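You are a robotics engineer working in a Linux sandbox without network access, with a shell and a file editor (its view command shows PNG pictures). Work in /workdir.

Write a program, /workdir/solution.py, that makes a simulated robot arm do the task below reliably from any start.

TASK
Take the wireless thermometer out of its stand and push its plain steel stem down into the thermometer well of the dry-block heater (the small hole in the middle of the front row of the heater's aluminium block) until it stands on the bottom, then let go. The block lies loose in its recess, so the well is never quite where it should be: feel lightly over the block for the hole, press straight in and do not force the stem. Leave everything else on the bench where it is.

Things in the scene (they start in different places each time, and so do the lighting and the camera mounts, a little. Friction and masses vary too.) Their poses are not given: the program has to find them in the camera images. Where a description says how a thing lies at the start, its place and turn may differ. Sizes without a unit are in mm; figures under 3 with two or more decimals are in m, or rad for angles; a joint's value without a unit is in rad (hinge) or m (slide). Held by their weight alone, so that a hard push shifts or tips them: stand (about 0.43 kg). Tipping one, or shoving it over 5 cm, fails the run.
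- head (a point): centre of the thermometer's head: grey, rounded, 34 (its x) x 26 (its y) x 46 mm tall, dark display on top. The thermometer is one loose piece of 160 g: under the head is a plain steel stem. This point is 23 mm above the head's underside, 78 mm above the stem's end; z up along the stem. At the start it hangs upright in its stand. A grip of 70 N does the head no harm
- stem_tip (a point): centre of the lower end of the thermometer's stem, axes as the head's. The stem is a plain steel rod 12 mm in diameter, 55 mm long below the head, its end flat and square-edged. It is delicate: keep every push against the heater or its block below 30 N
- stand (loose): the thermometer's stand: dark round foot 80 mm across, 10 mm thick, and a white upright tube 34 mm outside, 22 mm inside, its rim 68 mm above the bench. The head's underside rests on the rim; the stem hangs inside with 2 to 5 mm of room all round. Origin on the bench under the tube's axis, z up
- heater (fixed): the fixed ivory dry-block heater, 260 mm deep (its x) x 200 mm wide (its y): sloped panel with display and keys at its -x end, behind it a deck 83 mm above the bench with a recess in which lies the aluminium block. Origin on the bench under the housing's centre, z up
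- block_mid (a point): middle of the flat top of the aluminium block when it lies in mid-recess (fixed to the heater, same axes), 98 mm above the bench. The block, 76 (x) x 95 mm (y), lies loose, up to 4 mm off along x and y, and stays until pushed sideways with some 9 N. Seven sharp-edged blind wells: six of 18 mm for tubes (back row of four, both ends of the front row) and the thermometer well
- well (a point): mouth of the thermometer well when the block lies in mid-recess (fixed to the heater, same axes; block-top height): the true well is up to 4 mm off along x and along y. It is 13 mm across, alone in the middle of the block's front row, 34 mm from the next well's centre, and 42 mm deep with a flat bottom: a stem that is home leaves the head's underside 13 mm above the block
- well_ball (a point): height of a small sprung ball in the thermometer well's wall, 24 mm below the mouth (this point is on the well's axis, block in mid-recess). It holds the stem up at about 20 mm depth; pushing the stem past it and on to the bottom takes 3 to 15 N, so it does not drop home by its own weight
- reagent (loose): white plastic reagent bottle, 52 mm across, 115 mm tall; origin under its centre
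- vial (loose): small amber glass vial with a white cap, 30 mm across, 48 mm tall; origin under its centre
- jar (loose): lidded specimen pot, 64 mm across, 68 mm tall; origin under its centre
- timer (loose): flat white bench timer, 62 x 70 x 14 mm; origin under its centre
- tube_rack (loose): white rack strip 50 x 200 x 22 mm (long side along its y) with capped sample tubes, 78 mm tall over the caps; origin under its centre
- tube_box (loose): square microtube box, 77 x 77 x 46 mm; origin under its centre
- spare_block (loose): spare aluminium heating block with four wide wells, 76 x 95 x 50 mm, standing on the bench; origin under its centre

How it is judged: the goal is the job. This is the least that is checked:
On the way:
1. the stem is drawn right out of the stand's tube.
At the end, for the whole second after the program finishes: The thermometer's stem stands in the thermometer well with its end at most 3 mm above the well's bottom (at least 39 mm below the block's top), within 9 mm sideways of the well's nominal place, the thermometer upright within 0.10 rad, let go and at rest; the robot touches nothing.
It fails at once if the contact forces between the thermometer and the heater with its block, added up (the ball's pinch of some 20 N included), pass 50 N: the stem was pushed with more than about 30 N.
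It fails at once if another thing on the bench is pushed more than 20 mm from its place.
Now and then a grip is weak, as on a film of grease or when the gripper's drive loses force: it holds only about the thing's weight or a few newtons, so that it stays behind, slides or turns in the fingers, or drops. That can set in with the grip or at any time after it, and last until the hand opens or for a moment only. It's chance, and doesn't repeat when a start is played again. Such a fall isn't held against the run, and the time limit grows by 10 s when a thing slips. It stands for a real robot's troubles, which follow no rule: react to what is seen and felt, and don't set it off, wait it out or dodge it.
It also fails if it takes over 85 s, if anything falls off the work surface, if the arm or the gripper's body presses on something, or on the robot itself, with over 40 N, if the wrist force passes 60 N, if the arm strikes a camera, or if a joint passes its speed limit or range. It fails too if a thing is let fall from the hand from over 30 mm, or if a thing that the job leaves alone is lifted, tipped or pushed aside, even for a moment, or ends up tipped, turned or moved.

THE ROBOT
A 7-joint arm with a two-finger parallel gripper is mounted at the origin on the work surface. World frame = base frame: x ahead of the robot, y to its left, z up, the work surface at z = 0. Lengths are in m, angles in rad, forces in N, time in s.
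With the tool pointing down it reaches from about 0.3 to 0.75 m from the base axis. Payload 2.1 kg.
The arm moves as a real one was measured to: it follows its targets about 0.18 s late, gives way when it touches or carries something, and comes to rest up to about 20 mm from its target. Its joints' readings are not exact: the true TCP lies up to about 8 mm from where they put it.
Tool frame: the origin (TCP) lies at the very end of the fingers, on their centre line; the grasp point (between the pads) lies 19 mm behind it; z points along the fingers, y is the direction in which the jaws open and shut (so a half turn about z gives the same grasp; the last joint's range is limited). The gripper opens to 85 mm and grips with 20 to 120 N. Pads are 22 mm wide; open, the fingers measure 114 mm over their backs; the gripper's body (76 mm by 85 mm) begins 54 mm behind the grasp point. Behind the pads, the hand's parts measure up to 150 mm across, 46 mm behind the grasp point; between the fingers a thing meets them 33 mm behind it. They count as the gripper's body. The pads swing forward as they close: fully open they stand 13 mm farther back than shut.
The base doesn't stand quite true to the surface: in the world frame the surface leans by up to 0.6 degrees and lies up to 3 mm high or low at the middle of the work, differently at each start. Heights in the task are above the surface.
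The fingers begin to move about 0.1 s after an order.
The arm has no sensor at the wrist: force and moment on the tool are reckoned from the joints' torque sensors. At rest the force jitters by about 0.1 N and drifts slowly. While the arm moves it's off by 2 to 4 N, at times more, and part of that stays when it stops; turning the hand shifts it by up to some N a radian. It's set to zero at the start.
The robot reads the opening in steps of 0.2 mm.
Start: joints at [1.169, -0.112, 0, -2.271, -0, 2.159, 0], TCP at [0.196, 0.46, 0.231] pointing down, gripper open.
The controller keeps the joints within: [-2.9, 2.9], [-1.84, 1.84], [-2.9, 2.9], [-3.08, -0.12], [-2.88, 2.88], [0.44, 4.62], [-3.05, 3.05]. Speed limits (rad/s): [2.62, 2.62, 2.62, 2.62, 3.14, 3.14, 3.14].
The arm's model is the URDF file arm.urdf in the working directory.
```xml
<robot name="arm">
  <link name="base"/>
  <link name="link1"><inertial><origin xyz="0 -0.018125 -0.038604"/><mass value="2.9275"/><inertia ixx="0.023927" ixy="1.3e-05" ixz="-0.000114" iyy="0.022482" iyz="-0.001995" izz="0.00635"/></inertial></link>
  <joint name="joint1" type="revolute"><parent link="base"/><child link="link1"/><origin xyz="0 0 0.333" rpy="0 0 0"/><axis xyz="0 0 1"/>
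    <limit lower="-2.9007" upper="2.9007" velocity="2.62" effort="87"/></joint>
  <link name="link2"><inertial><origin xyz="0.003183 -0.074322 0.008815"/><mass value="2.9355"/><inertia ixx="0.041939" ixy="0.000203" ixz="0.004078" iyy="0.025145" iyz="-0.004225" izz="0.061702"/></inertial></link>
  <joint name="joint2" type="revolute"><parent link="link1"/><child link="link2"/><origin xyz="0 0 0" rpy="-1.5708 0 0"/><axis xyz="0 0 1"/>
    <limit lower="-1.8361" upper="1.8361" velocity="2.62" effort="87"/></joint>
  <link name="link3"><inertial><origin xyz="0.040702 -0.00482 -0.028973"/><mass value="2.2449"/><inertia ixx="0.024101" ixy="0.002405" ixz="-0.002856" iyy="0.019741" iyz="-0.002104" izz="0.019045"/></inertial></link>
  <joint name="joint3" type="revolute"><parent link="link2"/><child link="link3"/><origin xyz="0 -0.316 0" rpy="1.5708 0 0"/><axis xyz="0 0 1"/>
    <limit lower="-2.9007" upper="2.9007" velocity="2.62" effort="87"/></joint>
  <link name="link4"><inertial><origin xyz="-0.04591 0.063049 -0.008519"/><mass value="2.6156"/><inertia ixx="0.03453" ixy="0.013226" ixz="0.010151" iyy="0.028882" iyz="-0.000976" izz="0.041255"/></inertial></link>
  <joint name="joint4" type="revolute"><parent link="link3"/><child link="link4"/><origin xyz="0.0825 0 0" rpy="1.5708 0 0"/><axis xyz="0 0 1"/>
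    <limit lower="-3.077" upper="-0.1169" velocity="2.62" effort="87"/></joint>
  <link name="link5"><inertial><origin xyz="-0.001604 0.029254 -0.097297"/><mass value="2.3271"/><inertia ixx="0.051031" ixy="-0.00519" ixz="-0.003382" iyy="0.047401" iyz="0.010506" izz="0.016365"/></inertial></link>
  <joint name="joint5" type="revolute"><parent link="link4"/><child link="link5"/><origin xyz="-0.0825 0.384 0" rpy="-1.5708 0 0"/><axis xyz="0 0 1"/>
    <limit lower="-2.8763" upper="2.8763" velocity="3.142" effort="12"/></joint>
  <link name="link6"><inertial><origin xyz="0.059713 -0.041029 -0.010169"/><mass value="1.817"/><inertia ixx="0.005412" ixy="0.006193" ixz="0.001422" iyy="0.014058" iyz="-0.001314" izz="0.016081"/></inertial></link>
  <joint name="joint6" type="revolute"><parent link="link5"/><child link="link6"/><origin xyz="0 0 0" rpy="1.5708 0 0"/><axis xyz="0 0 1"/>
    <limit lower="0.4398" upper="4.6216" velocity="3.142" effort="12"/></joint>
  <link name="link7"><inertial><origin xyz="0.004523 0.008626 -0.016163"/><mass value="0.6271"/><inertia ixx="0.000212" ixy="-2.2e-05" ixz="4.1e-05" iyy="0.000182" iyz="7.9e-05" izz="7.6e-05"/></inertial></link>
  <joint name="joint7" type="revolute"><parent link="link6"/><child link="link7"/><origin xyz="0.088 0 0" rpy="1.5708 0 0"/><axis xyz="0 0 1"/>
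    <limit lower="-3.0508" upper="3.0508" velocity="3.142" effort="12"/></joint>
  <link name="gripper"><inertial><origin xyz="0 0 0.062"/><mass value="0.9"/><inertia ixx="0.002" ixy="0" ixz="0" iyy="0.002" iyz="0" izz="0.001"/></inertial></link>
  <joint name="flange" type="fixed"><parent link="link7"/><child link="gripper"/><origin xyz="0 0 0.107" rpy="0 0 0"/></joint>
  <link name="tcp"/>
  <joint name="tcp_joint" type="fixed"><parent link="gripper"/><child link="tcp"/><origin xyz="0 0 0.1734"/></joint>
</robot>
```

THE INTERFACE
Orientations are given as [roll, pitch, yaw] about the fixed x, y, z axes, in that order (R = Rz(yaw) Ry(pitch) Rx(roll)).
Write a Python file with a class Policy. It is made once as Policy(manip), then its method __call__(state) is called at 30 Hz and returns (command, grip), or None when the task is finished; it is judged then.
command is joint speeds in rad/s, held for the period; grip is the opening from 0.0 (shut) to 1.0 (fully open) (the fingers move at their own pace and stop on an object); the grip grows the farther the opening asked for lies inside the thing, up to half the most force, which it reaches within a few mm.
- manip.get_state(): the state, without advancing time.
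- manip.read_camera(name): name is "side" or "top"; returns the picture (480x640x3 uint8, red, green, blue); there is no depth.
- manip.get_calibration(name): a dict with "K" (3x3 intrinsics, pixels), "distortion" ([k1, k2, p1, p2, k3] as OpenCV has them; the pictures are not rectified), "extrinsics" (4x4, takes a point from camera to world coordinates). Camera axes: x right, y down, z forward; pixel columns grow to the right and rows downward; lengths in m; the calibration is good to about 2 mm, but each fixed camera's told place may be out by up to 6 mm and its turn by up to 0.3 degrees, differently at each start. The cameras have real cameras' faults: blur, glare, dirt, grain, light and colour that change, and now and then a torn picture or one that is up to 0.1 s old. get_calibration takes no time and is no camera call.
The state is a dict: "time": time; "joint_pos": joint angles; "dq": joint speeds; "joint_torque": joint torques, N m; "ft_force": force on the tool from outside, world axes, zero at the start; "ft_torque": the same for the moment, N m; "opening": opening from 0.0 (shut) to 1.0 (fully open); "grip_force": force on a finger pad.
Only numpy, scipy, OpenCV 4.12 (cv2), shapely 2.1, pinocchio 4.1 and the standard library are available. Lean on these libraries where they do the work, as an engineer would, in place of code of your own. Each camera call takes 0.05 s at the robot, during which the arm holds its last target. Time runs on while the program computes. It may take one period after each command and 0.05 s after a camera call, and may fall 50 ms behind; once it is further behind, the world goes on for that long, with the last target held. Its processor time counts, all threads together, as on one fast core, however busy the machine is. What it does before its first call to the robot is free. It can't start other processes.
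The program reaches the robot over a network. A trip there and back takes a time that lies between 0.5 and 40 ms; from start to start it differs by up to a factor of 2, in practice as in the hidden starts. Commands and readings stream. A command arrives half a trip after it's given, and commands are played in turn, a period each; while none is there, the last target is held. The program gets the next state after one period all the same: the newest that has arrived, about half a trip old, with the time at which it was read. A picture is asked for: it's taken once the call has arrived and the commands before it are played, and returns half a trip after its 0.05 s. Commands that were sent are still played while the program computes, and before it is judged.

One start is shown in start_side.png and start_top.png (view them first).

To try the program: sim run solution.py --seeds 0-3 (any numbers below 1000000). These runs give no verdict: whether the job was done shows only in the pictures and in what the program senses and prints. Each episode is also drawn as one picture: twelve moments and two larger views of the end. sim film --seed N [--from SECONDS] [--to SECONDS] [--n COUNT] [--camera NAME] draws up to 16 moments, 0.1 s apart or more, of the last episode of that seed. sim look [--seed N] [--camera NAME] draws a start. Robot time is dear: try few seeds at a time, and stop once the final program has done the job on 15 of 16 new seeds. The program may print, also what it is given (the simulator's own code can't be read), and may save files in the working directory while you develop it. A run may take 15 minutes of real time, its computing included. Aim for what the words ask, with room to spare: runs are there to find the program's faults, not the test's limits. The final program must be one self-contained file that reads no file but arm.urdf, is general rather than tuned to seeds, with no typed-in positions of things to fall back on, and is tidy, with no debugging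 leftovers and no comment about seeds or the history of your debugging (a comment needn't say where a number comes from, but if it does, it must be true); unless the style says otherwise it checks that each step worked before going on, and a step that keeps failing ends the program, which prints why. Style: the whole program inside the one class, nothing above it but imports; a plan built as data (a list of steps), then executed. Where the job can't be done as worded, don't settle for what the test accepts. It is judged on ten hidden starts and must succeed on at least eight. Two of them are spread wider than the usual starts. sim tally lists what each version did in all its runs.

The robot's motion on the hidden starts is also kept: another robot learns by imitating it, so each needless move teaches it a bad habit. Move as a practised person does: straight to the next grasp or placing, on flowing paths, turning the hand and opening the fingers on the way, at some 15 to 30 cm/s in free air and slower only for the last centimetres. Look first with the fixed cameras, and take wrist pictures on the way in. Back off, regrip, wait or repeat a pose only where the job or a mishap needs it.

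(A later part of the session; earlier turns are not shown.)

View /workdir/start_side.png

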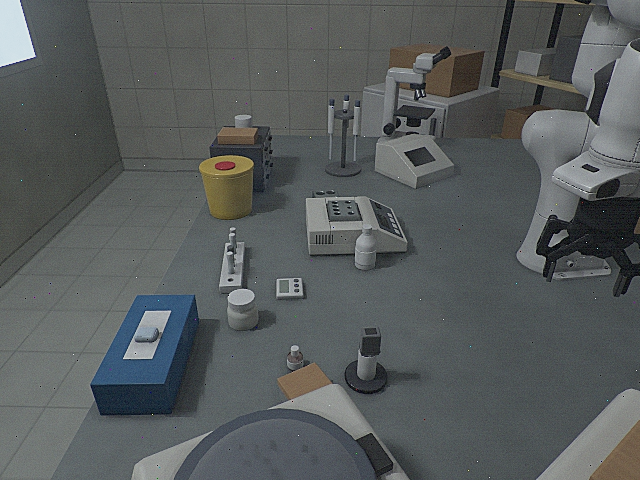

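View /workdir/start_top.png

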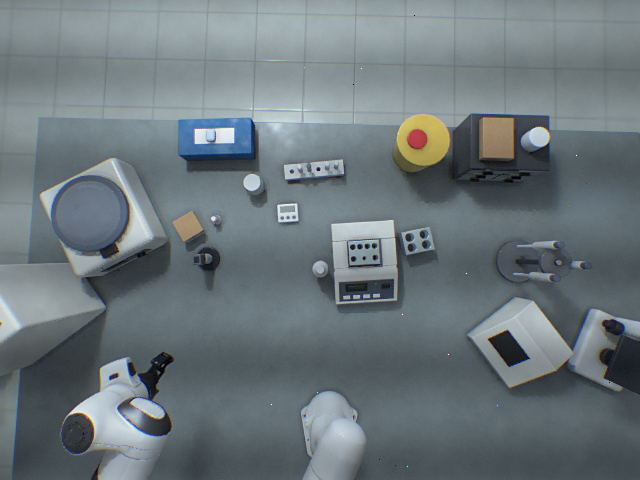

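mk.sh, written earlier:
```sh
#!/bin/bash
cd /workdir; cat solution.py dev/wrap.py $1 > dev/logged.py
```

```bash
cd /workdir && cat -n solution.py | sed -n 1,420p
```

```bash
cd /workdir && cat -n solution.py | sed -n 420,900p
```

```bash
cd /workdir && cat dev/mk.sh; ls dev; cat dev/wrap*.py 2>/dev/null; sim tally
```

```text
     1	from collections import Counter, deque
     2	from types import SimpleNamespace
     3	
     4	import cv2
     5	import numpy as np
     6	import pinocchio as pin
     7	from scipy import ndimage
     8	from scipy.optimize import least_squares
     9	from scipy.special import expit
    10	
    11	
    12	class Policy:
    13	    """Moves the thermometer from its stand into the thermometer well of the dry-block heater.
    14	
    15	    The fixed cameras find the stand and the block. Above the block, the side camera shows where the
    16	    stem is against the well. The stem is set down leaning, drawn lightly over the block until its
    17	    edge drops into the hole, stood upright and pressed home.
    18	
    19	    Every pose is that of the stem's end: z up the stem, y along the jaws. Units: m, rad, N, s.
    20	    """
    21	
    22	    DT = 1 / 30
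    23	    UP = np.array([0.0, 0.0, 1.0])
    24	
    25	    # A model of the arm that fits its logged motion: springs and dampers at the joints and the flange,
    26	    # dry friction (set a little low), a steady torque error and rotor inertia. Commands act DELAY periods late.
    27	    JOINT_STIFFNESS = np.array([40.0, 30, 50, 25, 35, 25, 10])
    28	    JOINT_DAMPING = np.array([4.0, 6, 5, 5, 3, 2, 1])
    29	    FLANGE_STIFFNESS = np.repeat([400.0, 15.0], 3)
    30	    FLANGE_DAMPING = np.repeat([37.0, 2.0], 3)
    31	    JOINT_FRICTION = np.array([0.72, 1.1, 0.57, 1.0, 0.78, 0.56, 0.46])
    32	    JOINT_BIAS = np.array([-0.27, -0.85, 0.05, 0.58, -0.12, -0.07, 0.0])
    33	    ROTOR_INERTIA = np.array([0.08, 0.13, 0.1, 0.13, 0.07, 0.07, 0.05])
    34	    DELAY = 3
    35	    # In logged runs the hand was steadily farther round the base axis than the readings said.
    36	    READING_ERROR = np.array([0.012, 0, 0, 0, 0, 0, 0])
    37	    MAX_JOINT_SPEED = 1.8
    38	    JAW_SPAN = 0.085
    39	
    40	    # The thermometer, with heights from the stem's end.
    41	    WEIGHT = 1.57
    42	    HEAD_HALVES = (0.017, 0.013)
    43	    STEM, HEAD_MIDDLE, HEAD_TOP = 0.055, 0.078, 0.101
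    44	    FINGERTIPS = 0.065
    45	    HANGING = 0.013  # the stem's end above the bench while in the stand
    46	
    47	    # The heater. WELLS holds x, y and radius in the block's frame; the thermometer well is last.
    48	    DECK, BLOCK_TOP, WELL_DEPTH = 0.083, 0.098, 0.042
    49	    WELLS = np.array([(0.0185, y, 0.009) for y in (-0.034, -0.0113, 0.0113, 0.034)]
    50	                     + [(-0.0185, -0.034, 0.009), (-0.0185, 0.034, 0.009), (-0.0185, 0.0, 0.0065)])
    51	
    52	    LEAN = np.radians(14)
    53	    LEAN_RISE = 0.006 * np.sin(LEAN)  # the middle of the leaning stem's end above its lowest edge
    54	    LANES = (0.0, -0.004, 0.004, 0.0, -0.008, 0.008)  # sideways offset of each try for the hole
    55	    FEEL_FORCE, MAX_PUSH = 5.0, 17.5
    56	    SEATED = 0.012  # depth from which the well holds the thermometer up by itself
    57	    PAST_BALL = 0.028  # depth from which only the bottom can stop a firm push
    58	    HIGH = 0.26  # height for big turns of the hand
    59	
    60	    def __init__(self, manip):
    61	        cv2.setNumThreads(1)
    62	        self.model = pin.buildModelFromUrdf("arm.urdf")
    63	        self.data = self.model.createData()
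    64	        self.tcp, self.flange = self.model.getFrameId("tcp"), self.model.getFrameId("gripper")
    65	        self.templates = self.block_templates()
    66	        self.manip = manip
    67	        self.side, self.top = self.camera("side"), self.camera("top")
    68	        self.tool, self.halves = self.top_grasp(), self.HEAD_HALVES
    69	        self.opening, self.holding = 1.0, False
    70	        self.state = None
    71	        self.plans = self.make_plans()
    72	        self.tries = Counter()
    73	        self.program = self.execute()
    74	
    75	    def __call__(self, state):
    76	        self.sense(state)
    77	        target = next(self.program, None)
    78	        if target is None:
    79	            return None
    80	        target = np.clip(target, self.model.lowerPositionLimit + 0.03, self.model.upperPositionLimit - 0.03)
    81	        speed = np.clip((target - self.target) / self.DT, -self.MAX_JOINT_SPEED, self.MAX_JOINT_SPEED)
    82	        self.target = self.target + speed * self.DT
    83	        return speed, self.opening
    84	
    85	    # ------------------------------------------------------------------ the plan
    86	
    87	    def make_plans(self):
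    88	        """For each situation, how often it may come up and the steps that lead on from it."""
    89	        take = [self.reach, self.grip]
    90	        finish = [self.release, self.inspect]
    91	        insert = [self.aim, self.touch_down, self.stroke, self.straighten, self.press, *finish]
    92	        job = [self.look, *take, self.carry, *insert]
    93	        return {
    94	            "start": (1, job),
    95	            "stand or block not seen": (3, job),
    96	            "hand obstructed": (2, [self.back_away, self.search]),
    97	            "no hold on the thermometer": (4, [self.let_go, self.search]),
    98	            "thermometer still in its stand": (4, [*take, self.carry, *insert]),
    99	            "hole not found": (len(self.LANES) - 1, [self.hover, *insert]),
   100	            "push ended at an odd depth": (4, [self.examine, *finish]),
   101	            "thermometer slid up in the fingers": (3, [self.reseat, self.hover, *insert]),
   102	            "stem not all the way down": (3, [*take, self.press, *finish]),
   103	            "thermometer out of sight": (3, [self.clear_view, self.search_bench, self.turn_to_fallen,
   104	                                             *take, self.stand_up, self.hover, *insert]),
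   105	            "fallen thermometer out of reach": (0, []),
   106	        }
   107	
   108	    def execute(self):
   109	        """Runs the steps. Each yields joint targets and returns None, or the situation it ran into."""
   110	        situation = "start"
   111	        while situation:
   112	            allowed, steps = self.plans[situation]
   113	            self.tries[situation] += 1
   114	            if self.tries[situation] > allowed:
   115	                print(f"Giving up: {situation}.")
   116	                return
   117	            for step in steps:
   118	                situation = yield from self.watch(step())
   119	                if situation:
   120	                    print(f"{self.state['time']:.1f} s, {step.__name__}: {situation}")
   121	                    break
   122	        print("The thermometer stands in its well.")
   123	
   124	    def watch(self, step):
   125	        """Passes a step's targets on, and breaks it off if the jaws shut on nothing."""
   126	        while not (self.holding and self.gap() < 0.018):
   127	            try:
   128	                yield next(step)
   129	            except StopIteration as end:
   130	                return end.value
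   131	        return "no hold on the thermometer"
   132	
   133	    # ------------------------------------------------------------------ steps of the job
   134	
   135	    def look(self):
   136	        for cam in (self.side, self.top):
   137	            self.shoot(cam, 3)
   138	        if not (self.find_stand() and self.find_block()):
   139	            yield from self.wait(0.3)
   140	            return "stand or block not seen"
   141	        for cam in (self.side, self.top):
   142	            cam.behind = cam.grey
   143	
   144	    def reach(self):
   145	        p, R = self.thermometer.translation, self.thermometer.rotation
   146	        self.opening = 0.8
   147	        legs = [(p + 0.03 * self.UP, R, 0.15), (p, R, 0.08)]
   148	        if np.linalg.norm((self.planned().translation - p)[:2]) > 0.02:
   149	            legs.insert(0, (p + 0.1 * self.UP, R, 0.28))
   150	        self.zero = self.wrench()
   151	        for pose in self.path(legs):
   152	            if np.linalg.norm(self.force) > 14:
   153	                return "hand obstructed"
   154	            yield self.servo(*pose)
   155	        yield from self.settle(0.0015)
   156	
   157	    def grip(self):
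   158	        self.opening = 0.0
   159	        for _ in range(30):
   160	            yield self.hold()
   161	            if self.state["grip_force"] > 30:
   162	                break
   163	        if self.state["grip_force"] < 15 or not 0.021 < self.gap() < 0.039:
   164	            return "no hold on the thermometer"
   165	        self.halves = self.HEAD_HALVES if self.gap() < 0.03 else self.HEAD_HALVES[::-1]
   166	        self.holding = True
   167	
   168	    def carry(self):
   169	        start, spot = self.planned(), self.hover_spot()
   170	        p, R = start.translation, start.rotation
   171	        yield from self.move([(p + 0.06 * self.UP, R, 0.12), (p + 0.14 * self.UP, R, 0.25),
   172	                              (spot - 0.025 * self.ahead + 0.012 * self.UP, self.leaning, 0.28),
   173	                              (spot, self.leaning, 0.14)])
   174	
   175	    def aim(self):
   176	        """Finds the well's mouth in the arm's own reckoning, from a picture that shows stem and well."""
   177	        yield from self.wait(0.1)
   178	        self.shoot(self.side, 2)
   179	        self.sense(self.manip.get_state())
   180	        expected, stem = self.as_seen(self.side, self.pose()), self.find_in_hand()
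   181	
   182	        # More than the arm's own error means that the thermometer has turned or slid in the fingers.
   183	        change = expected.inverse() * stem
   184	        turned = change.rotation if np.linalg.norm(pin.log3(change.rotation)) > 0.04 else np.eye(3)
   185	        slid = change.translation[2] - np.clip(change.translation[2], -0.008, 0.005)
   186	        self.tool = self.tool * pin.SE3(turned, (self.HEAD_MIDDLE + slid) * self.UP - self.HEAD_MIDDLE * turned[:, 2])
   187	        self.mouth = self.well_by_side - (stem.translation - self.pose().translation)
   188	
   189	    def touch_down(self):
   190	        """Lands just short of the hole, along the camera's line of sight, so that height errors don't matter.
   191	
   192	        A light landing shows better in the joint readings than in the force: the stem abruptly falls behind.
   193	        """
   194	        lane = self.LANES[self.tries["hole not found"]] * self.across - 0.014 * self.ahead
   195	        near, far = (self.mouth_at(self.BLOCK_TOP + height) + lane for height in (0.01, -0.02))
   196	        readings, lags = deque(maxlen=24), deque(maxlen=4)
   197	        for pose in self.path([(near, self.leaning, 0.065), (far, self.leaning, 0.036)], 0.4):
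   198	            yield self.servo(*pose)
   199	            readings.append(self.wrench())
   200	            self.zero = np.mean(list(readings)[:-3] or readings, axis=0)
   201	            force = np.linalg.norm(self.tip_force())
   202	            lags.append(self.tip - self.pose(self.refs[0]).translation)
   203	            jolt = (lags[3] - lags[2] - lags[1] + lags[0]) / self.DT if len(lags) == 4 else np.zeros(3)
   204	            low = self.tip[2] < self.BLOCK_TOP + 0.011
   205	            if low and (jolt @ self.ahead < -0.022 or lags[-1] @ self.ahead < -0.004):
   206	                self.surface = self.tip[2] + 0.0025  # it has glided straight in, up to the well's far wall
   207	                return
   208	            if force > 5 or low and self.sinking < 0.005 and (jolt[2] > 0.009 or force > 3.5 or lags[-1][2] > 0.002):
   209	                self.surface = self.tip[2] - self.LEAN_RISE
   210	                return
   211	        return "hole not found"
   212	
   213	    def stroke(self):
   214	        """Draws the stem's low edge over the block; once it dips, the hole's rim may steer it sideways."""
   215	        p = np.r_[self.planned().translation[:2], self.tip[2]]
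   216	        self.refs[-1] = self.ik(p, self.leaning, self.refs[-1])
   217	        mouth, blocked = self.mouth_at(self.tip[2]), 0
   218	        for _ in range(120):
   219	            dip, past = self.surface + self.LEAN_RISE - self.tip[2], (self.tip - mouth) @ self.ahead
   220	            drag = -self.force @ self.ahead
   221	            blocked = blocked + 1 if drag > 3.5 else 0
   222	            if dip > 0.003 or blocked > 15:
   223	                return None if past > -0.02 else "hole not found"
   224	            if past > (0.01 if dip < 0.0008 else 0.017):
   225	                break
   226	            p += self.ahead * 0.013 * np.clip((5 - drag) / 1.5, -0.5, 1) * self.DT
   227	            p[2] += np.clip(6 * (self.tip[2] - p[2]), -0.01, 0.01) * self.DT
   228	            if dip > 0.0004:
   229	                p += self.across * 0.004 * (self.force @ self.across) * self.DT
   230	            yield self.servo(p, self.leaning, 0.7 * np.clip(drag, 0, 4) * self.ahead - self.FEEL_FORCE * self.UP)
   231	        return "hole not found"
   232	
   233	    def straighten(self):
   234	        p = self.planned().translation
   235	        for _, R in self.path([(p, self.upright, 1.0)], 0.85):
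   236	            p[:2] += self.give_way(p)
   237	            p[2] += np.clip(6 * (self.tip[2] - p[2]), -0.015, 0) * self.DT
   238	            yield self.servo(p, R, -2 * self.UP)
   239	        self.seat = self.tip[:2]
   240	
   241	    def press(self):
   242	        """Pushes harder only while the stem is held up, and eases off as soon as the ball lets it by."""
   243	        p, push, stalled = self.planned().translation, 2.0, 0
   244	        for _ in range(240):
   245	            depth = self.surface - self.tip[2]
   246	            stalled = stalled + 1 if self.sinking < 0.003 else 0
   247	            if -0.0028 < depth - self.WELL_DEPTH < 0.006 and stalled > 5 and self.force[2] > 7:
   248	                return
   249	            if depth > self.WELL_DEPTH + 0.03 or stalled > (10 if self.force[2] > self.MAX_PUSH else 60):
   250	                break
   251	            pace = 0.028 if depth < self.WELL_DEPTH - 0.006 else 0.015
   252	            p[:2] += self.give_way(p)
   253	            p[2] = min(p[2], max(p[2] - pace * self.DT, self.tip[2] - 0.004))
   254	            if self.sinking < 0.01 and self.force[2] < self.MAX_PUSH:
   255	                push = min(push + 14 * self.DT, self.MAX_PUSH + 2)
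   256	            elif self.sinking > 0.015:
   257	                push = min(push, max(self.tip_force()[2] - 1, 0))
   258	            brake = 150 * max(self.sinking - 0.028, 0)
   259	            yield self.servo(p, self.upright, (brake - push) * self.UP)
   260	        return "push ended at an odd depth"
   261	
   262	    def release(self):
   263	        self.relax()
   264	        self.holding = False
   265	        yield from self.wait(0.13)
   266	        yield from self.open_jaws(0.7, 0.5)
   267	        yield from self.rise(self.planned().translation[2] + 0.075)
   268	
   269	    def inspect(self):
   270	        yield from self.wait(0.1)
   271	        self.shoot(self.side, 2)
   272	        return self.check_well(self.PAST_BALL)
   273	
   274	    # ------------------------------------------------------------------ steps after a mishap
   275	
   276	    def let_go(self):
   277	        self.holding = False
   278	        yield from self.brake()
   279	        yield from self.open_jaws(0.8, 0.7)
   280	        yield from self.rise(self.thermometer.translation[2] + 0.07)
   281	
   282	    def back_away(self):
   283	        self.relax()
   284	        yield from self.rise(self.tip[2] + 0.08)
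   285	
   286	    def search(self):
   287	        yield from self.wait(0.1)
   288	        self.shoot(self.side, 2)
   289	        if self.find_again_in_stand():
   290	            return "thermometer still in its stand"
   291	        return self.check_well(np.inf)
   292	
   293	    def hover(self):
   294	        self.relax()
   295	        start = self.planned()
   296	        clear = np.r_[start.translation[:2], max(start.translation[2], self.BLOCK_TOP + 0.022)]
   297	        yield from self.move([(clear, start.rotation, 0.07), (self.hover_spot(), self.leaning, 0.15)], 0.4)
   298	
   299	    def examine(self):
   300	        """Before the hand lets go, makes sure that the well holds the stem: both as felt and as seen."""
   301	        felt = self.surface - self.tip[2]
   302	        self.relax()
   303	        if felt < 0.008:
   304	            return "hole not found"
   305	        yield from self.wait(0.2)
   306	        self.shoot(self.side, 2)
   307	        seen, _ = self.find_at_well()
   308	        if seen < self.SEATED:
   309	            return "thermometer slid up in the fingers"
   310	        if seen > felt + 0.012:
   311	            return "hole not found"
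   312	
   313	    def reseat(self):
   314	        """Renews the grip while the palm pins the thermometer lightly to the block."""
   315	        start = self.planned()
   316	        for opening, periods in (((self.gap() + 0.006) / self.JAW_SPAN, 5), (0.0, 8)):
   317	            self.opening = opening
   318	            for _ in range(periods):
   319	                yield self.servo(start.translation, start.rotation, -3 * self.UP)
   320	        self.tool = self.tool * pin.SE3(np.eye(3), (self.surface - self.tip[2]) * self.UP)
   321	
   322	    def clear_view(self):
   323	        yield from self.rise(0.18)
   324	        yield from self.swing(self.home)
   325	
   326	    def search_bench(self):
   327	        yield from self.wait(0.3)
   328	        for cam in (self.side, self.top):
   329	            self.shoot(cam, 3)
   330	        if not self.find_fallen():
   331	            return "thermometer out of sight"
   332	
   333	    def turn_to_fallen(self):
   334	        """Grasps at a slant, so that the hand still points downward once the thermometer is upright."""
   335	        for slant in np.radians([50, 60, 40]):
   336	            R = pin.rpy.rpyToMatrix(0.0, -slant, 0.0) @ self.top_grasp().rotation
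   337	            self.tool = pin.SE3(R, np.array([-0.003, 0, self.HEAD_MIDDLE - 0.003])).inverse()
   338	            over_fallen = self.posture_above(self.thermometer)
   339	            self.over_well = self.posture_above(pin.SE3(self.upright, self.well - self.WELL_DEPTH * self.UP))
   340	            if over_fallen is not None and self.over_well is not None:
   341	                yield from self.swing(over_fallen)
   342	                return
   343	        return "fallen thermometer out of reach"
   344	
   345	    def stand_up(self):
   346	        yield from self.rise(self.HIGH)
   347	        yield from self.swing(self.over_well)
   348	
   349	    def check_well(self, enough):
   350	        """None if the picture shows the stem deep enough; otherwise the situation, with a new grasp made ready."""
   351	        depth, seen = self.find_at_well()
   352	        if not seen or depth < self.SEATED:
   353	            return "thermometer out of sight"
   354	        if depth < enough:
   355	            self.tool = self.top_grasp()
   356	            self.thermometer = pin.SE3(self.upright, np.r_[self.seat, self.surface - depth])
   357	            return "stem not all the way down"
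   358	
   359	    # ------------------------------------------------------------------ places and poses
   360	
   361	    def top_grasp(self):
   362	        """The stem's end in the tool frame when the head is gripped from straight above."""
   363	        return pin.SE3(np.diag([1.0, -1, -1]), np.array([0, 0, self.FINGERTIPS]))
   364	
   365	    def hover_spot(self):
   366	        return self.well - 0.05 * self.ahead + 0.036 * self.UP
   367	
   368	    def mouth_at(self, z):
   369	        """Where the leaning stem's end is over the hole, should the block's top turn out to be at height z."""
   370	        ray, mouth = self.mouth - self.side.eye, self.mouth + self.LEAN_RISE * self.UP
   371	        return mouth + ray * (z - mouth[2]) / ray[2]
   372	
   373	    @staticmethod
   374	    def turn(yaw):
   375	        return pin.rpy.rpyToMatrix(0.0, 0.0, float(yaw))
   376	
   377	    # ------------------------------------------------------------------ sensing
   378	
   379	    def sense(self, state):
   380	        state = {**state, "joint_pos": state["joint_pos"] + self.READING_ERROR}
   381	        previous, self.state = self.state, state
   382	        if previous is None:
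   383	            self.home = self.target = state["joint_pos"]
   384	            self.refs = deque(maxlen=self.DELAY)
   385	            self.relax()
   386	            self.zero, self.force, self.sinking = np.zeros(6), np.zeros(3), 0.0
   387	        self.tip = self.pose().translation
   388	        if previous is not None and state["time"] > previous["time"]:
   389	            drop = self.pose(previous["joint_pos"]).translation[2] - self.tip[2]
   390	            self.sinking = drop / (state["time"] - previous["time"])
   391	            self.force = (self.force + self.tip_force()) / 2
   392	
   393	    def gap(self):
   394	        return self.state["opening"] * self.JAW_SPAN
   395	
   396	    def wrench(self):
   397	        return np.r_[self.state["ft_force"], self.state["ft_torque"]]
   398	
   399	    def tip_force(self):
   400	        """Force on the stem's end. The moment about the wrist is the quieter sign of a sideways force."""
   401	        lever = self.pose().translation - self.data.oMi[7].translation
   402	        trust = np.repeat([1.0, 12.0], 3)
   403	        rows = np.vstack([np.eye(3), pin.skew(lever)])
   404	        return np.linalg.lstsq(rows * trust[:, None], (self.wrench() - self.zero) * trust, rcond=None)[0]
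   405	
   406	    # ------------------------------------------------------------------ kinematics
   407	
   408	    def pose(self, q=None):
   409	        pin.framesForwardKinematics(self.model, self.data, self.state["joint_pos"] if q is None else q)
   410	        return self.data.oMf[self.tcp] * self.tool
   411	
   412	    def planned(self):
   413	        T = self.pose(self.refs[-1])
   414	        return SimpleNamespace(translation=T.translation.copy(), rotation=T.rotation.copy())
   415	
   416	    def pose_error(self, p, R, q):
   417	        T = self.pose(q)
   418	        return np.r_[p - T.translation, pin.log3(R @ T.rotation.T)]
   419	
   420	    def jacobian(self, q):
```

```text
   420	    def jacobian(self, q):
   421	        J = pin.computeFrameJacobian(self.model, self.data, q, self.tcp, pin.LOCAL_WORLD_ALIGNED).copy()
   422	        J[:3] -= pin.skew(self.data.oMf[self.tcp].rotation @ self.tool.translation) @ J[3:]
   423	        return J
   424	
   425	    @staticmethod
   426	    def inverse(J):
   427	        """Pseudo-inverse that swings the elbow only where it has to."""
   428	        mobility = np.array([1, 1, 0.05, 1, 1, 1, 1])[:, None]
   429	        return mobility * J.T @ np.linalg.inv(J @ (mobility * J.T) + 1e-6 * np.eye(6))
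   430	
   431	    def ik(self, p, R, q):
   432	        for _ in range(2):
   433	            q = q + self.inverse(self.jacobian(q)) @ self.pose_error(p, R, q)
   434	        return q
   435	
   436	    def posture_above(self, T):
   437	        """Joint angles high above a pose, from which the arm can go straight down to it; None if there are none."""
   438	        low, high = self.model.lowerPositionLimit, self.model.upperPositionLimit
   439	        p, R = T.translation, T.rotation
   440	        easy = np.r_[np.arctan2(p[1], p[0]), 0.3, 0, -2.1, 0, 2.4, 0]
   441	
   442	        def residuals(q):
   443	            return np.r_[self.pose_error(p, R, q), 0.004 * (q - easy) * (1, 1, 2, 1, 1, 1, 0.3)]
   444	
   445	        solutions = [least_squares(residuals, np.r_[easy[:6], wrist], bounds=(low + 0.2, high - 0.2), max_nfev=40)
   446	                     for wrist in (-2.0, 0.0, 2.0)]
   447	        for solution in sorted(solutions, key=lambda s: s.cost):
   448	            track = [solution.x]
   449	            for z in np.linspace(p[2], self.HIGH, 20):
   450	                track.append(self.ik(np.r_[p[:2], z], R, track[-1]))
   451	            track = np.array(track)
   452	            if abs(np.diff(track, axis=0)).max() < 0.09 and (track > low + 0.1).all() and (track < high - 0.1).all():
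   453	                return track[-1]
   454	
   455	    # ------------------------------------------------------------------ motion
   456	
   457	    def drive(self, q, push=None):
   458	        """The joint target that makes the soft arm follow q, allowing for its damping, mass, friction and load.
   459	
   460	        With a push, that force is added at the stem's end and height errors are left to the contact.
   461	        """
   462	        speed = (q - self.refs[-1]) / self.DT
   463	        self.accel = self.accel + (1.0 if push is None else 0.4) * ((speed - self.speed) / self.DT - self.accel)
   464	        error = self.refs[0] - self.state["joint_pos"]
   465	        J = self.jacobian(q)
   466	        force = self.WEIGHT * self.holding * self.UP
   467	        if push is not None:
   468	            force = force + push
   469	            error = error - self.inverse(J)[:, 2] * (J[2] @ error)
   470	        F = pin.computeFrameJacobian(self.model, self.data, q, self.flange, pin.LOCAL_WORLD_ALIGNED)
   471	        stiffness = np.diag(self.JOINT_STIFFNESS) + F.T * self.FLANGE_STIFFNESS @ F
   472	        damping = np.diag(self.JOINT_DAMPING) + F.T * self.FLANGE_DAMPING @ F
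   473	        self.sliding = np.clip(self.sliding + np.clip((speed + 3 * error) * self.DT / 7e-4, -0.5, 0.5), -1, 1)
   474	        self.bias = np.clip(self.bias + 2.5 * self.DT * stiffness @ error / (1 + speed @ speed / 0.09), -3, 3)
   475	        inertia = np.diag(self.ROTOR_INERTIA) + pin.crba(self.model, self.data, q)
   476	        torque = (inertia @ self.accel + damping @ speed + J[:3].T @ force
   477	                  + self.JOINT_FRICTION * self.sliding + self.JOINT_BIAS + self.bias)
   478	        self.refs.append(q)
   479	        self.speed = speed
   480	        return q + np.linalg.solve(stiffness, torque)
   481	
   482	    def servo(self, p, R, push=None):
   483	        return self.drive(self.ik(p, R, self.refs[-1]), push)
   484	
   485	    def hold(self):
   486	        return self.drive(self.refs[-1])
   487	
   488	    def relax(self):
   489	        """Takes the place where the arm is as the place where it should be, and stops straining."""
   490	        self.refs.extend([self.state["joint_pos"]] * self.DELAY)
   491	        self.speed, self.accel, self.sliding, self.bias = np.zeros((4, 7))
   492	
   493	    def give_way(self, p):
   494	        """This period's sideways step that lets the well guide the stem."""
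   495	        return (0.0015 * self.force + 2 * (self.tip - p))[:2] * self.DT
   496	
   497	    def smooth(self, corners, seconds, blend):
   498	        """Samples of a polyline whose legs take the given times, its corners and ends rounded over blend seconds."""
   499	        points = [corners[0]]
   500	        for corner, duration in zip(corners[1:], seconds):
   501	            points += list(np.linspace(points[-1], corner, int(duration / self.DT) + 2)[1:])
   502	        window = np.hanning(int(blend / self.DT) + 2)[1:-1]
   503	        points = np.pad(points, ((len(window) // 2,) * 2, (0, 0)), "edge")
   504	        return ndimage.convolve1d(points, window / window.sum(), axis=0, mode="nearest")
   505	
   506	    def path(self, legs, blend=0.5):
   507	        """Poses, one a period, that flow through legs of (place, orientation, speed), turning at up to 1 rad/s."""
   508	        start = self.planned()
   509	        corners = [np.r_[start.translation, 0, 0, 0]] + [np.r_[p, pin.log3(R @ start.rotation.T)] for p, R, _ in legs]
   510	        seconds = [max(np.linalg.norm(leg[:3]) / pace, np.linalg.norm(leg[3:]))
   511	                   for leg, (_, _, pace) in zip(np.diff(corners, axis=0), legs)]
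   512	        return [(x[:3], pin.exp3(x[3:]) @ start.rotation) for x in self.smooth(corners, seconds, blend)]
   513	
   514	    def move(self, legs, blend=0.5):
   515	        for pose in self.path(legs, blend):
   516	            yield self.servo(*pose)
   517	
   518	    def rise(self, z):
   519	        start = self.planned()
   520	        if z > start.translation[2] + 0.005:
   521	            yield from self.move([(np.r_[start.translation[:2], z], start.rotation, 0.18)])
   522	
   523	    def swing(self, goal):
   524	        """A move in joint space, for turns too big for a straight path."""
   525	        start = self.refs[-1]
   526	        way = np.linalg.norm(self.pose(goal).translation - self.planned().translation)
   527	        for q in self.smooth([start, goal], [max(way / 0.25, abs(goal - start).max() / 1.1)], 0.7):
   528	            yield self.drive(q)
   529	
   530	    def brake(self):
   531	        for speed in np.linspace(self.speed, 0, 9)[1:]:
   532	            yield self.drive(self.refs[-1] + speed * self.DT)
   533	
   534	    def wait(self, seconds):
   535	        for _ in range(round(seconds / self.DT)):
   536	            yield self.hold()
   537	
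   538	    def settle(self, tolerance):
   539	        goal = self.planned().translation
   540	        for _ in range(20):
   541	            if np.linalg.norm(self.tip - goal) < tolerance:
   542	                return
   543	            yield self.hold()
   544	
   545	    def open_jaws(self, opening, enough):
   546	        self.opening = opening
   547	        for _ in range(45):
   548	            if self.state["opening"] > enough:
   549	                return
   550	            yield self.hold()
   551	
   552	    # ------------------------------------------------------------------ pictures
   553	
   554	    def camera(self, name):
   555	        """A camera with its lens distortion taken out; behind is its picture of the untouched scene."""
   556	        told = self.manip.get_calibration(name)
   557	        K, place = np.asarray(told["K"]), np.asarray(told["extrinsics"])
   558	        maps = cv2.initUndistortRectifyMap(K, np.asarray(told["distortion"]), None, K, (640, 480), cv2.CV_32FC1)
   559	        return SimpleNamespace(name=name, eye=place[:3, 3], P=K @ np.linalg.inv(place)[:3], maps=maps,
   560	                               behind=np.zeros((480, 640), np.float32))
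   561	
   562	    def shoot(self, cam, count):
   563	        frames = [cv2.cvtColor(self.manip.read_camera(cam.name), cv2.COLOR_RGB2GRAY) for _ in range(count)]
   564	        grey = np.median(np.float32(frames), axis=0)
   565	        cam.grey = cv2.GaussianBlur(cv2.remap(grey, *cam.maps, cv2.INTER_CUBIC), (0, 0), 0.6).clip(0)
   566	
   567	    @staticmethod
   568	    def project(cam, points):
   569	        h = points @ cam.P[:, :3].T + cam.P[:, 3]
   570	        return h[..., :2] / h[..., 2:]
   571	
   572	    @staticmethod
   573	    def unproject(cam, pixel, z):
   574	        ray = np.linalg.solve(cam.P[:, :3], np.r_[pixel, 1])
   575	        return cam.eye + ray * (z - cam.eye[2]) / ray[2]
   576	
   577	    @staticmethod
   578	    def per_pixel(cam, point):
   579	        """The 3x2 matrix that turns a shift in the picture into a shift of the point."""
   580	        return np.linalg.inv(cam.P[:, :3])[:, :2] * (cam.P[2] @ np.r_[point, 1])
   581	
   582	    @staticmethod
   583	    def plan_view(cam, image, corner, cell, shape):
   584	        """The picture resampled on a level grid: rows along x, columns along y."""
   585	        x, y, z = corner
   586	        H = cam.P @ np.array([[0, cell, x], [cell, 0, y], [0, 0, z], [0, 0, 1]])
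   587	        return cv2.warpPerspective(image, H, shape[::-1], flags=cv2.INTER_LINEAR | cv2.WARP_INVERSE_MAP,
   588	                                   borderMode=cv2.BORDER_REPLICATE)
   589	
   590	    @staticmethod
   591	    def peaks(score, size, count):
   592	        cells = np.argwhere(score == ndimage.maximum_filter(score, size))
   593	        return cells[np.argsort(-score[tuple(cells.T)])[:count]]
   594	
   595	    def fuse(self, by_side, by_top):
   596	        """One point from both cameras' sightings, each good across its own ray, and the known height."""
   597	        weight = np.outer(self.UP, self.UP) / 0.002 ** 2
   598	        total = weight @ by_top
   599	        for cam, point in ((self.side, by_side), (self.top, by_top)):
   600	            ray = point - cam.eye
   601	            across = (np.eye(3) - np.outer(ray, ray) / (ray @ ray)) / (0.0025 ** 2 + 0.002 ** 2 * ray @ ray)
   602	            weight, total = weight + across, total + across @ point
   603	        return np.linalg.solve(weight, total)
   604	
   605	    # ------------------------------------------------------------------ matching drawings to pictures
   606	    # A drawing is a list of convex parts, each a set of world points, later parts covering earlier ones.
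   607	
   608	    def outline(self, cam, parts, margin):
   609	        mask = np.zeros(cam.grey.shape, np.uint8)
   610	        for part in parts:
   611	            cv2.fillConvexPoly(mask, cv2.convexHull(np.round(self.project(cam, part)).astype(np.int32)), 1)
   612	        return cv2.dilate(mask, cv2.getStructuringElement(cv2.MORPH_ELLIPSE, (2 * margin + 1,) * 2))
   613	
   614	    def patch(self, cam, parts, margin):
   615	        return cv2.findNonZero(self.outline(cam, parts, margin))[:, 0]
   616	
   617	    def in_view(self, cam, point):
   618	        return (abs(self.project(cam, point) - (320, 240)) < (305, 225)).all()
   619	
   620	    def coverage(self, cam, parts, pixels):
   621	        """Each pixel's shares of background and of every part, with soft edges."""
   622	        bare, shares = np.ones(len(pixels)), []
   623	        for part in parts[::-1]:
   624	            corners = self.project(cam, part)
   625	            corners = corners[cv2.convexHull(corners.astype(np.float32), returnPoints=False)[:, 0]]
   626	            sides = corners - corners[np.arange(len(corners)) - 1]
   627	            inward = sides[:, ::-1] * (-1, 1) / np.hypot(*sides.T)[:, None]
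   628	            depth = (inward @ pixels.T - (inward * corners).sum(1)[:, None]).min(0)
   629	            shares.append(bare * expit(2 * depth))
   630	            bare = bare - shares[-1]
   631	        return np.array([bare] + shares[::-1]).T
   632	
   633	    def unexplained(self, cam, parts, pixels):
   634	        """What is left of the picture when each part is given the smooth shading that suits it best."""
   635	        shares = self.coverage(cam, parts, pixels)
   636	        across, down = ((pixels - pixels.mean(0)) / 20).T
   637	        grey, behind = (image[pixels[:, 1], pixels[:, 0]] for image in (cam.grey, cam.behind))
   638	        A = np.c_[shares, shares * across[:, None], shares * down[:, None], shares[:, 0] * behind / 50]
   639	        ridge = np.diag(np.r_[np.repeat([1e-3, 0.3, 0.3], shares.shape[1]), 1e-3])
   640	        grey = (grey - grey.mean()) / (grey.std() + 1e-3)
   641	        return grey - A @ np.linalg.solve(A.T @ A + ridge, A.T @ grey)
   642	
   643	    def fit(self, cams, drawing, guess, scale, spread=np.inf, patches=None):
   644	        """Refines the parameters of drawing(cam, parameters) to a fraction of a pixel."""
   645	        patches = patches or [self.patch(cam, drawing(cam, guess), 3) for cam in cams]
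   646	
   647	        def residuals(x):
   648	            left = [self.unexplained(cam, drawing(cam, guess + x * scale), pixels) for cam, pixels in zip(cams, patches)]
   649	            return np.concatenate(left + [x * scale / spread])
   650	
   651	        best = least_squares(residuals, np.zeros(len(guess)), loss="soft_l1", f_scale=0.15,
   652	                             max_nfev=10, xtol=2e-2, ftol=1e-3)
   653	        return guess + best.x * scale
   654	
   655	    def match(self, cam, parts, looks, point, reach):
   656	        """Slides a drawing, in any of the given grey tones, over the picture: the likeness, and where point went."""
   657	        pixels = self.patch(cam, parts, 2)
   658	        low, size = pixels.min(0), np.ptp(pixels, axis=0) + 1
   659	        inside = tuple((pixels - low).T[::-1])
   660	        view = cv2.getRectSubPix(cam.grey, tuple(size + 2 * reach), tuple(low + (size - 1) / 2))
   661	        drawn, mask = np.zeros((2, *size[::-1]), np.float32)
   662	        mask[inside] = 1
   663	        shifts = np.mgrid[-reach:reach + 1, -reach:reach + 1][::-1].reshape(2, -1).T
   664	        likeness = np.zeros(len(shifts))
   665	        for tones in np.array(looks) @ self.coverage(cam, parts, pixels).T:
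   666	            drawn[inside] = tones
   667	            found = cv2.matchTemplate(view, drawn, cv2.TM_CCOEFF_NORMED, mask=mask).ravel()
   668	            likeness = np.maximum(likeness, np.nan_to_num(found, posinf=0))
   669	        best = np.argmax(likeness - 0.1 * (shifts ** 2).sum(1) / reach ** 2)
   670	        return likeness[best], self.unproject(cam, self.project(cam, point) + shifts[best], point[2])
   671	
   672	    def spot(self, cam, parts, across, down, hidden=()):
   673	        """The pixel shift at which a drawing best explains how the picture differs from the untouched scene.
   674	
   675	        Its gain is the squared change of log brightness that it explains; hidden parts are left out.
   676	        """
< truncated lines 258-263 >
...       now, before = (np.log((image.take(index, mode="clip") + 10) / 100) for image in (cam.grey, cam.behind))
   683	        visible = 1 - self.outline(cam, hidden, 1).take(index, mode="clip").astype(np.float32)
   684	        change, rest = (now - before) * visible, (now - shares[:, 0] * before) * visible
   685	        total = (change ** 2).sum(1) - change.sum(1) ** 2 / (visible.sum(1) + 1)
   686	        gram = (visible @ (shares[:, :, None] * shares[:, None]).reshape(len(pixels), -1)).reshape(-1, count, count)
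   687	        sums = rest @ shares
   688	        tones = np.linalg.solve(gram + 0.1 * np.eye(count), sums[..., None])[..., 0]
   689	        gain = total - (rest ** 2).sum(1) + (tones * sums).sum(1)
   690	        return SimpleNamespace(gain=gain.max(), shift=shifts[gain.argmax()])
   691	
   692	    # ------------------------------------------------------------------ drawings
   693	
   694	    @staticmethod
   695	    def disc(radius, *heights, sides=12):
   696	        angles = np.arange(sides) * 2 * np.pi / sides
   697	        rim = radius * (1 + (np.pi / sides) ** 2 / 3) * np.c_[np.cos(angles), np.sin(angles)]
   698	        return np.vstack([np.c_[rim, np.full(sides, z)] for z in heights])
   699	
   700	    @staticmethod
   701	    def slab(half_x, half_y, *heights):
   702	        return np.array([(i * half_x, j * half_y, z) for z in heights for i in (-1, 1) for j in (-1, 1)])
   703	
   704	    @staticmethod
   705	    def placed(parts, T):
   706	        return [part @ T.rotation.T + T.translation for part in parts]
   707	
   708	    def head_parts(self, cam, T, halves):
   709	        """Body, the x face turned to the camera and, if they show, top and display."""
   710	        (x, y), eye, shoulder = halves, T.actInv(cam.eye), self.HEAD_TOP - 0.002
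   711	
   712	        def rounded(*heights):
   713	            return np.vstack([self.slab(x, y - 0.002, *heights), self.slab(x - 0.002, y, *heights)])
   714	
   715	        parts = [np.vstack([rounded(self.STEM, shoulder), self.slab(x - 0.002, y - 0.002, self.HEAD_TOP)]),
   716	                 self.slab(0.0005, y - 0.001, self.STEM, shoulder) + (np.copysign(x - 0.0005, eye[0]), 0, 0)]
   717	        if eye[2] > 0.15:
   718	            parts += [rounded(self.HEAD_TOP - 0.001), self.slab(x - 0.006, y - 0.005, self.HEAD_TOP + 0.0005)]
   719	        return self.placed(parts, T)
   720	
   721	    def stem_parts(self, T, sunk=0.0):
   722	        """Rod, the highlight along it, and the dark collar under the head."""
   723	        return self.placed([self.disc(0.006, sunk, self.STEM), self.disc(0.002, sunk + 0.001, self.STEM, sides=6),
   724	                            self.disc(0.009, self.STEM - 0.002, self.STEM)], T)
   725	
   726	    def held_parts(self, T):
   727	        """The thermometer seen along the jaws: stem, head and the seam near the head's underside."""
   728	        (x, y), near = self.halves, np.sign(T.actInv(self.side.eye)[1])
   729	        head = self.slab(x - 0.0005, y - 0.001, self.STEM, self.HEAD_TOP - 0.001)
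   730	        seam = self.slab(x - 0.0005, 0.0005, self.STEM + 0.0045, self.STEM + 0.0055) + (0, near * y, 0)
   731	        return self.stem_parts(T) + self.placed([head, seam], T)
   732	
   733	    def finger_parts(self, hand):
   734	        """Pad and links of the finger nearer to the side camera."""
   735	        near, pad = np.sign(hand.actInv(self.side.eye)[1]), self.gap() / 2
   736	        links = [(0.011, 0.004, 0.004, -0.039, -0.001), (0.0135, 0.012, 0.012, -0.066, -0.04),
   737	                 (0.0185, 0.025, 0.012, -0.105, -0.07)]
   738	        return self.placed([self.slab(x, y, *ends) + (0, near * (pad + out), 0) for x, y, out, *ends in links], hand)
   739	
   740	    def stand_parts(self, cam, foot, offset=0.0, yaw=0.0):
   741	        parts = [self.disc(0.04, 0, 0.01, sides=20), self.disc(0.04, 0.01, sides=20), self.disc(0.017, 0.01, 0.068)]
   742	        hanging = pin.SE3(self.turn(yaw), np.r_[foot + offset, self.HANGING])
   743	        return [part + np.r_[foot, 0] for part in parts] + self.head_parts(cam, hanging, self.HEAD_HALVES)
   744	
   745	    def block_parts(self, middle, yaw, recess=(0, 0)):
   746	        """Recess, block, its top and the seven wells."""
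   747	        parts = [self.slab(0.0425, 0.052, self.DECK) + np.r_[recess, 0],
   748	                 self.slab(0.038, 0.0475, self.DECK, self.BLOCK_TOP), self.slab(0.038, 0.0475, self.BLOCK_TOP)]
   749	        parts += [self.disc(radius, self.BLOCK_TOP) + (x, y, 0) for x, y, radius in self.WELLS]
   750	        return self.placed(parts, pin.SE3(self.turn(yaw), np.r_[middle, 0]))
   751	
   752	    def block_templates(self):
   753	        """The pattern of wells on a 3 mm grid, at every turn."""
   754	        grid = np.moveaxis(np.mgrid[-14:15, -14:15], 0, -1) * 0.003
   755	        templates = []
   756	        for yaw in np.radians(np.arange(-180, 180, 6)):
   757	            local = grid @ self.turn(yaw)[:2, :2]
   758	            outside = (np.linalg.norm(local[:, :, None] - self.WELLS[:, :2], axis=-1) - self.WELLS[:, 2]).min(-1)
   759	            tone, face = np.clip(outside / 0.003, -1, 1), (abs(local) < (0.034, 0.045)).all(-1)
   760	            templates.append((yaw, ((tone - tone[face].mean()) * face).astype(np.float32)))
   761	        return templates
   762	
   763	    # ------------------------------------------------------------------ finding things
   764	
   765	    def find_block(self):
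   766	        corner = np.array([0.2, -0.66, self.BLOCK_TOP])
   767	        view = self.plan_view(self.top, np.log(self.top.grey + 10), corner, 0.003, (220, 440))
   768	        matches = [(cv2.minMaxLoc(cv2.matchTemplate(view, template, cv2.TM_CCOEFF_NORMED)), yaw)
   769	                   for yaw, template in self.templates]
   770	        (_, likeness, _, cell), yaw = max(matches, key=lambda found: found[0][1])
   771	        middle = corner[:2] + (np.array(cell[::-1]) + 14) * 0.003
   772	        face = self.slab(0.033, 0.045, self.BLOCK_TOP) @ self.turn(yaw).T + np.r_[middle, 0]
   773	        if likeness < 0.5 or not self.in_view(self.side, face[0]):
   774	            return False
   775	        *middle, yaw = self.fit([self.top], lambda cam, v: self.block_parts(v[:2], v[2])[3:], np.r_[middle, yaw],
   776	                                (1e-3, 1e-3, 0.03), patches=[self.patch(self.top, [face], 0)])
   777	        by_top = np.r_[middle, self.BLOCK_TOP]
   778	
   779	        # The cameras disagree here much as they do at the stand. Glare can make the block brighter than the deck.
   780	        expected = self.project(self.side, by_top - self.top.offset + self.side.offset)
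   781	        by_side = self.unproject(self.side, expected, self.BLOCK_TOP)
   782	        looks = [[1, 0.3, 0.45, top] + [hole] * 7 for top, hole in ((0.45, 0.4), (0.8, 0.45), (1.2, 0.3))]
   783	        _, by_side = self.match(self.side, self.block_parts(by_side[:2], yaw), looks, by_side, 4)
   784	        by_side[:2] = self.fit([self.side], lambda cam, v: self.block_parts(v[:2], yaw, v[2:]),
   785	                               np.r_[by_side[:2], 0, 0], 1e-3, (1, 1, 0.005, 0.005))[:2]
   786	        to_well = self.turn(yaw) @ np.r_[self.WELLS[-1, :2], 0]
   787	        self.well, self.well_by_side = self.fuse(by_side, by_top) + to_well, by_side + to_well
   788	        self.seat, self.surface = self.well[:2], self.well[2]
   789	
   790	        # The stroke runs away from the side camera, which therefore sees any sideways error in full.
   791	        self.ahead = (self.well - self.side.eye) * (1, 1, 0)
   792	        self.ahead /= np.linalg.norm(self.ahead)
   793	        self.across = np.cross(self.UP, self.ahead)
   794	        self.upright = np.c_[self.across, -self.ahead, self.UP]
   795	        self.leaning = pin.exp3(self.LEAN * self.across) @ self.upright
   796	        return True
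   797	
   798	    def stand_candidates(self):
   799	        """Places with a dark round foot and, seen from the side, a light tube under a darker head."""
   800	        corner, shape, cell = np.array([0.2, -0.7, 0]), (160, 350), 0.004
   801	        scores = []
   802	        for cam, angles in ((self.side, np.arange(-15, 196, 35)), (self.top, np.arange(0, 360, 30))):
   803	            light = np.log(cam.grey + 10)
   804	
   805	            def sample(spots):
   806	                return np.array([self.plan_view(cam, light, corner + spot, cell, shape) for spot in spots])
   807	
   808	            around = np.c_[np.cos(np.radians(angles)), np.sin(np.radians(angles)), 0 * angles]
   809	            foot, bench = sample(0.031 * around + 0.01 * self.UP), sample(0.05 * around)
   810	            score = 2 * np.clip(bench - foot, -0.4, 0.4).mean(0)
   811	            if cam is self.side:
   812	                tube = sample([(x, 0.012, z) for x in (-0.008, 0.008) for z in (0.02, 0.035, 0.055)])
   813	                head = sample([(x, 0.01, z) for x in (-0.007, 0.007) for z in (0.078, 0.09, 0.103)])
   814	                score += (np.minimum(tube.mean(0) - foot.mean(0), 0.8) + np.minimum(tube.mean(0) - head.mean(0), 0.4)
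   815	                          - 1.5 * (foot.std(0) + head.std(0) + tube.std(0)))
   816	            scores.append(score)
   817	        spots = [corner + cell * np.r_[peak, 0] for score in scores for peak in self.peaks(score, 25, 2)]
   818	        return [spot for spot in spots if self.in_view(self.side, spot) and self.in_view(self.top, spot)]
   819	
   820	    def find_stand(self):
   821	        cams = [self.side, self.top]
   822	        looks = [[0.5, 0.1, 0.15, 0.8, 0.35, 0.35, 0.55, 0.15],  # lit from the front
   823	                 [0.5, 0.1, 0.15, 0.45, 0.25, 0.25, 0.5, 0.15],  # dim
   824	                 [0.6, 0.2, 0.62, 0.42, 0.15, 0.15, 0.65, 0.5]]  # glare on the level faces
   825	        sightings = [[self.match(cam, self.stand_parts(cam, spot[:2]), looks, spot, 7) for cam in cams]
   826	                     for spot in self.stand_candidates()]
   827	        sightings = [(side[0] ** 3 + top[0] ** 3, side[1], top[1]) for side, top in sightings]
   828	        likeness, by_side, by_top = max(sightings, key=lambda found: found[0], default=(0, None, None))
   829	        if likeness < 0.45:
   830	            return False
   831	
   832	        def drawing(cam, v):
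   833	            return self.stand_parts(cam, v[:2] if cam is self.side else v[2:4], v[4:6], v[6])
   834	
   835	        guesses = [np.r_[by_side[:2], by_top[:2], 0, 0, yaw] for yaw in np.radians(np.arange(-90, 90, 15))]
   836	        patches = [self.patch(cam, drawing(cam, guesses[0]) + drawing(cam, guesses[6]), 2) for cam in cams]
   837	        guess = min(guesses, key=lambda v: sum(self.unexplained(cam, drawing(cam, v), pixels).var()
   838	                                               for cam, pixels in zip(cams, patches)))
   839	        v = self.fit(cams, drawing, guess, [1e-3] * 6 + [0.05], patches=patches)
   840	        by_side[:2], by_top[:2] = v[:2], v[2:4]
   841	        foot = self.fuse(by_side, by_top)
   842	        self.side.offset, self.top.offset = by_side - foot, by_top - foot
   843	        self.thermometer = self.in_stand = pin.SE3(self.turn(v[6]), foot + np.r_[v[4:6], self.HANGING])
   844	        return True
   845	
   846	    def as_seen(self, cam, T):
   847	        """A pose as the camera would place it, given the error that it showed at the stand."""
   848	        return pin.SE3(T.rotation, T.translation + cam.offset)
   849	
   850	    def seen_hand(self):
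   851	        """The hand's pose by the side camera, which shows the finger's place well only from left to right."""
   852	        hand = self.as_seen(self.side, self.pose() * self.tool.inverse())
   853	        shift = self.spot(self.side, self.finger_parts(hand), range(-5, 6), [0]).shift
   854	        return pin.SE3(hand.rotation, hand.translation + self.per_pixel(self.side, hand.translation) @ shift)
   855	
   856	    def find_in_hand(self):
   857	        """The pose of the thermometer, which may have slid or turned in the fingers, by the side camera."""
   858	        cam, hand = self.side, self.seen_hand()
   859	        stem = hand * self.tool
   860	        head = stem.act(self.HEAD_MIDDLE * self.UP)
   861	        per_pixel = self.per_pixel(cam, head)
   862	
   863	        def moved(T, shift, tilt=0.0):
   864	            R = pin.exp3(tilt * stem.rotation[:, 1])
   865	            return pin.SE3(R, head - R @ head + per_pixel @ shift) * T
   866	
   867	        def drawing(_, v):
   868	            return self.held_parts(moved(stem, v[2:4], v[4])) + self.finger_parts(moved(hand, v[:2]))
   869	
   870	        fingers = self.finger_parts(hand)
   871	        tilts = np.radians([0, -4, 4, -9, 9, -15, 15, -22, 22, -30, 30])
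   872	        found = [self.spot(cam, self.held_parts(moved(stem, (0, 0), tilt)), range(-6, 7), range(-9, 13), fingers)
   873	                 for tilt in tilts]
   874	        best = np.argmax([sighting.gain * (1 - 0.3 * abs(tilt)) for sighting, tilt in zip(found, tilts)])
   875	        guess = np.r_[0, 0, found[best].shift, tilts[best]]
   876	        v = self.fit([cam], drawing, guess, (0.5, 0.5, 0.5, 0.5, 0.02), (5, 5, 5, 5, 0.02),
   877	                     [self.patch(cam, drawing(cam, guess)[:-1], 2)])
   878	        return moved(stem, v[2:4], v[4])
   879	
   880	    def find_at_well(self):
   881	        """The depth of the stem's end by the side camera, and whether a thermometer is seen there at all."""
   882	        cam = self.side
   883	        fingers = self.finger_parts(self.seen_hand())
   884	
   885	        def drawing(depth, aside=0.0):
   886	            T = pin.SE3(self.upright, self.well_by_side - depth * self.UP + aside * self.across)
   887	            return self.stem_parts(T, max(depth, 0)) + self.head_parts(cam, T, self.halves)
   888	
   889	        pixels = self.patch(cam, [np.vstack(drawing(0.0) + drawing(self.WELL_DEPTH))], 3)
   890	        misfit, depth = min((self.unexplained(cam, drawing(depth, aside) + fingers, pixels).var(), depth)
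   891	                            for depth in np.arange(-0.006, 0.046, 0.003) for aside in (-0.003, 0, 0.003))
   892	        return depth, misfit < 0.58 * self.unexplained(cam, fingers, pixels).var()
   893	
   894	    def find_again_in_stand(self):
   895	        """Whether the head's picture from the start is still over the stand; if so, its grasp is made ready."""
   896	        cam, start = self.side, self.as_seen(self.side, self.in_stand)
   897	        u, v, width, height = cv2.boundingRect(self.patch(cam, self.head_parts(cam, start, self.HEAD_HALVES), 2))
   898	        view = cv2.getRectSubPix(cam.grey, (width + 12, height + 12), (u + (width - 1) / 2, v + (height - 1) / 2))
   899	        _, likeness, _, cell = cv2.minMaxLoc(
   900	            cv2.matchTemplate(view, cam.behind[v:v + height, u:u + width], cv2.TM_CCOEFF_NORMED))
```

```text
#!/bin/bash
cd /workdir; cat solution.py dev/wrap.py $1 > dev/logged.py
a1.py
a2.py
a3.py
a4.py
a5.py
b1.py
cap.py
common.py
core.py
ed.py
exp1.py
g1.py
h1.py
h2.py
h3.py
lg.py
logged.py
mk.sh
o2.py
o3.py
o4.py
o5.py
o6.py
o7.py
off.py
osim.py
plot.py
t1.py
t2.py
t3.py
t4.py
v.py
v1.py
vis0.py
vis1.py
vis2.py
wrap.py
x1.py
x2.py


import pickle as _pk, time as _tm, os as _os
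_Base = Policy
class _Spy:
    def __init__(s, m, owner): s.m = m; s.o = owner
    def get_state(s): return s.m.get_state()
    def get_calibration(s, n):
        c = s.m.get_calibration(n); s.o._cal[n] = c; return c
    def read_camera(s, n):
        im = s.m.read_camera(n); s.o._pics.append(dict(cam=n, im=im, step=s.o.step, i=len(s.o._log), st=s.m.get_state(), tool=s.o.tool.homogeneous)); return im
class Policy(_Base):
    def __init__(s, m):
        s.step = ''; s._log = []; s._pics = []; s._cal = {}; s._name = '/workdir/logs/r_%d_%d.pkl' % (_tm.time(), _os.getpid())
        super().__init__(_Spy(m, s))
    def watch(s, step):
        s.step = step.__name__
        return super().watch(step)
    def _save(s):
        keep = {k: (v.homogeneous if isinstance(v, pin.SE3) else v) for k, v in vars(s).items() if isinstance(v, (np.ndarray, float, pin.SE3))}
        _pk.dump(dict(log=s._log, pics=s._pics, cal=s._cal, keep=keep), open(s._name, 'wb'))
    def __call__(s, st):
        ref = s.refs[0].copy() if s._log else st['joint_pos']
        r = super().__call__(st)
        if r is None:
            for n in ('side', 'top'): s.manip.read_camera(n)
            s._save(); print('log', s._name); return None
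        s._log.append(dict(s.state, qt=s.target.copy(), qr=ref, tag=s.step, tool=s.tool.homogeneous, F=s.tip_force(), cmd=r[0], bias=s.bias.copy()))
        return r
#EXTRA
version 1, dev/cap.py: 8 runs, on seeds 0-7; peak wrist force 0 N, highest fall 0 mm, largest shift of a thing to be left alone 0 mm
version 2, dev/exp1.py: 1 runs, on seeds 2; peak wrist force 11 N, highest fall 0 mm, largest shift of a thing to be left alone 0 mm
version 3, dev/logged.py: 3 runs, on seeds 0-2; peak wrist force 9 N, highest fall 0 mm, largest shift of a thing to be left alone 0 mm
version 4, dev/logged.py: 4 runs, on seeds 3-6; peak wrist force 19 N, highest fall 0 mm, largest shift of a thing to be left alone 0 mm
version 5, dev/logged.py: 4 runs, on seeds 1,3,6-7; peak wrist force 9 N, highest fall 0 mm, largest shift of a thing to be left alone 0 mm
version 6, dev/logged.py: 6 runs, on seeds 8-13; peak wrist force 18 N, highest fall 0 mm, largest shift of a thing to be left alone 0 mm
version 7, dev/cap.py: 24 runs, on seeds 100-123; peak wrist force 0 N, highest fall 0 mm, largest shift of a thing to be left alone 0 mm
version 8, dev/logged.py: 6 runs, on seeds 10-12,14-16; peak wrist force 23 N, highest fall 0 mm, largest shift of a thing to be left alone 0 mm
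version 9, dev/logged.py: 2 runs, on seeds 8,11; peak wrist force 6 N, highest fall 0 mm, largest shift of a thing to be left alone 0 mm
version 10, dev/logged.py: 2 runs, on seeds 8,11; peak wrist force 6 N, highest fall 0 mm, largest shift of a thing to be left alone 0 mm
version 11, dev/logged.py: 4 runs, on seeds 2-3,8,11; peak wrist force 8 N, highest fall 0 mm, largest shift of a thing to be left alone 0 mm
The program as it stands hasn't run.
```

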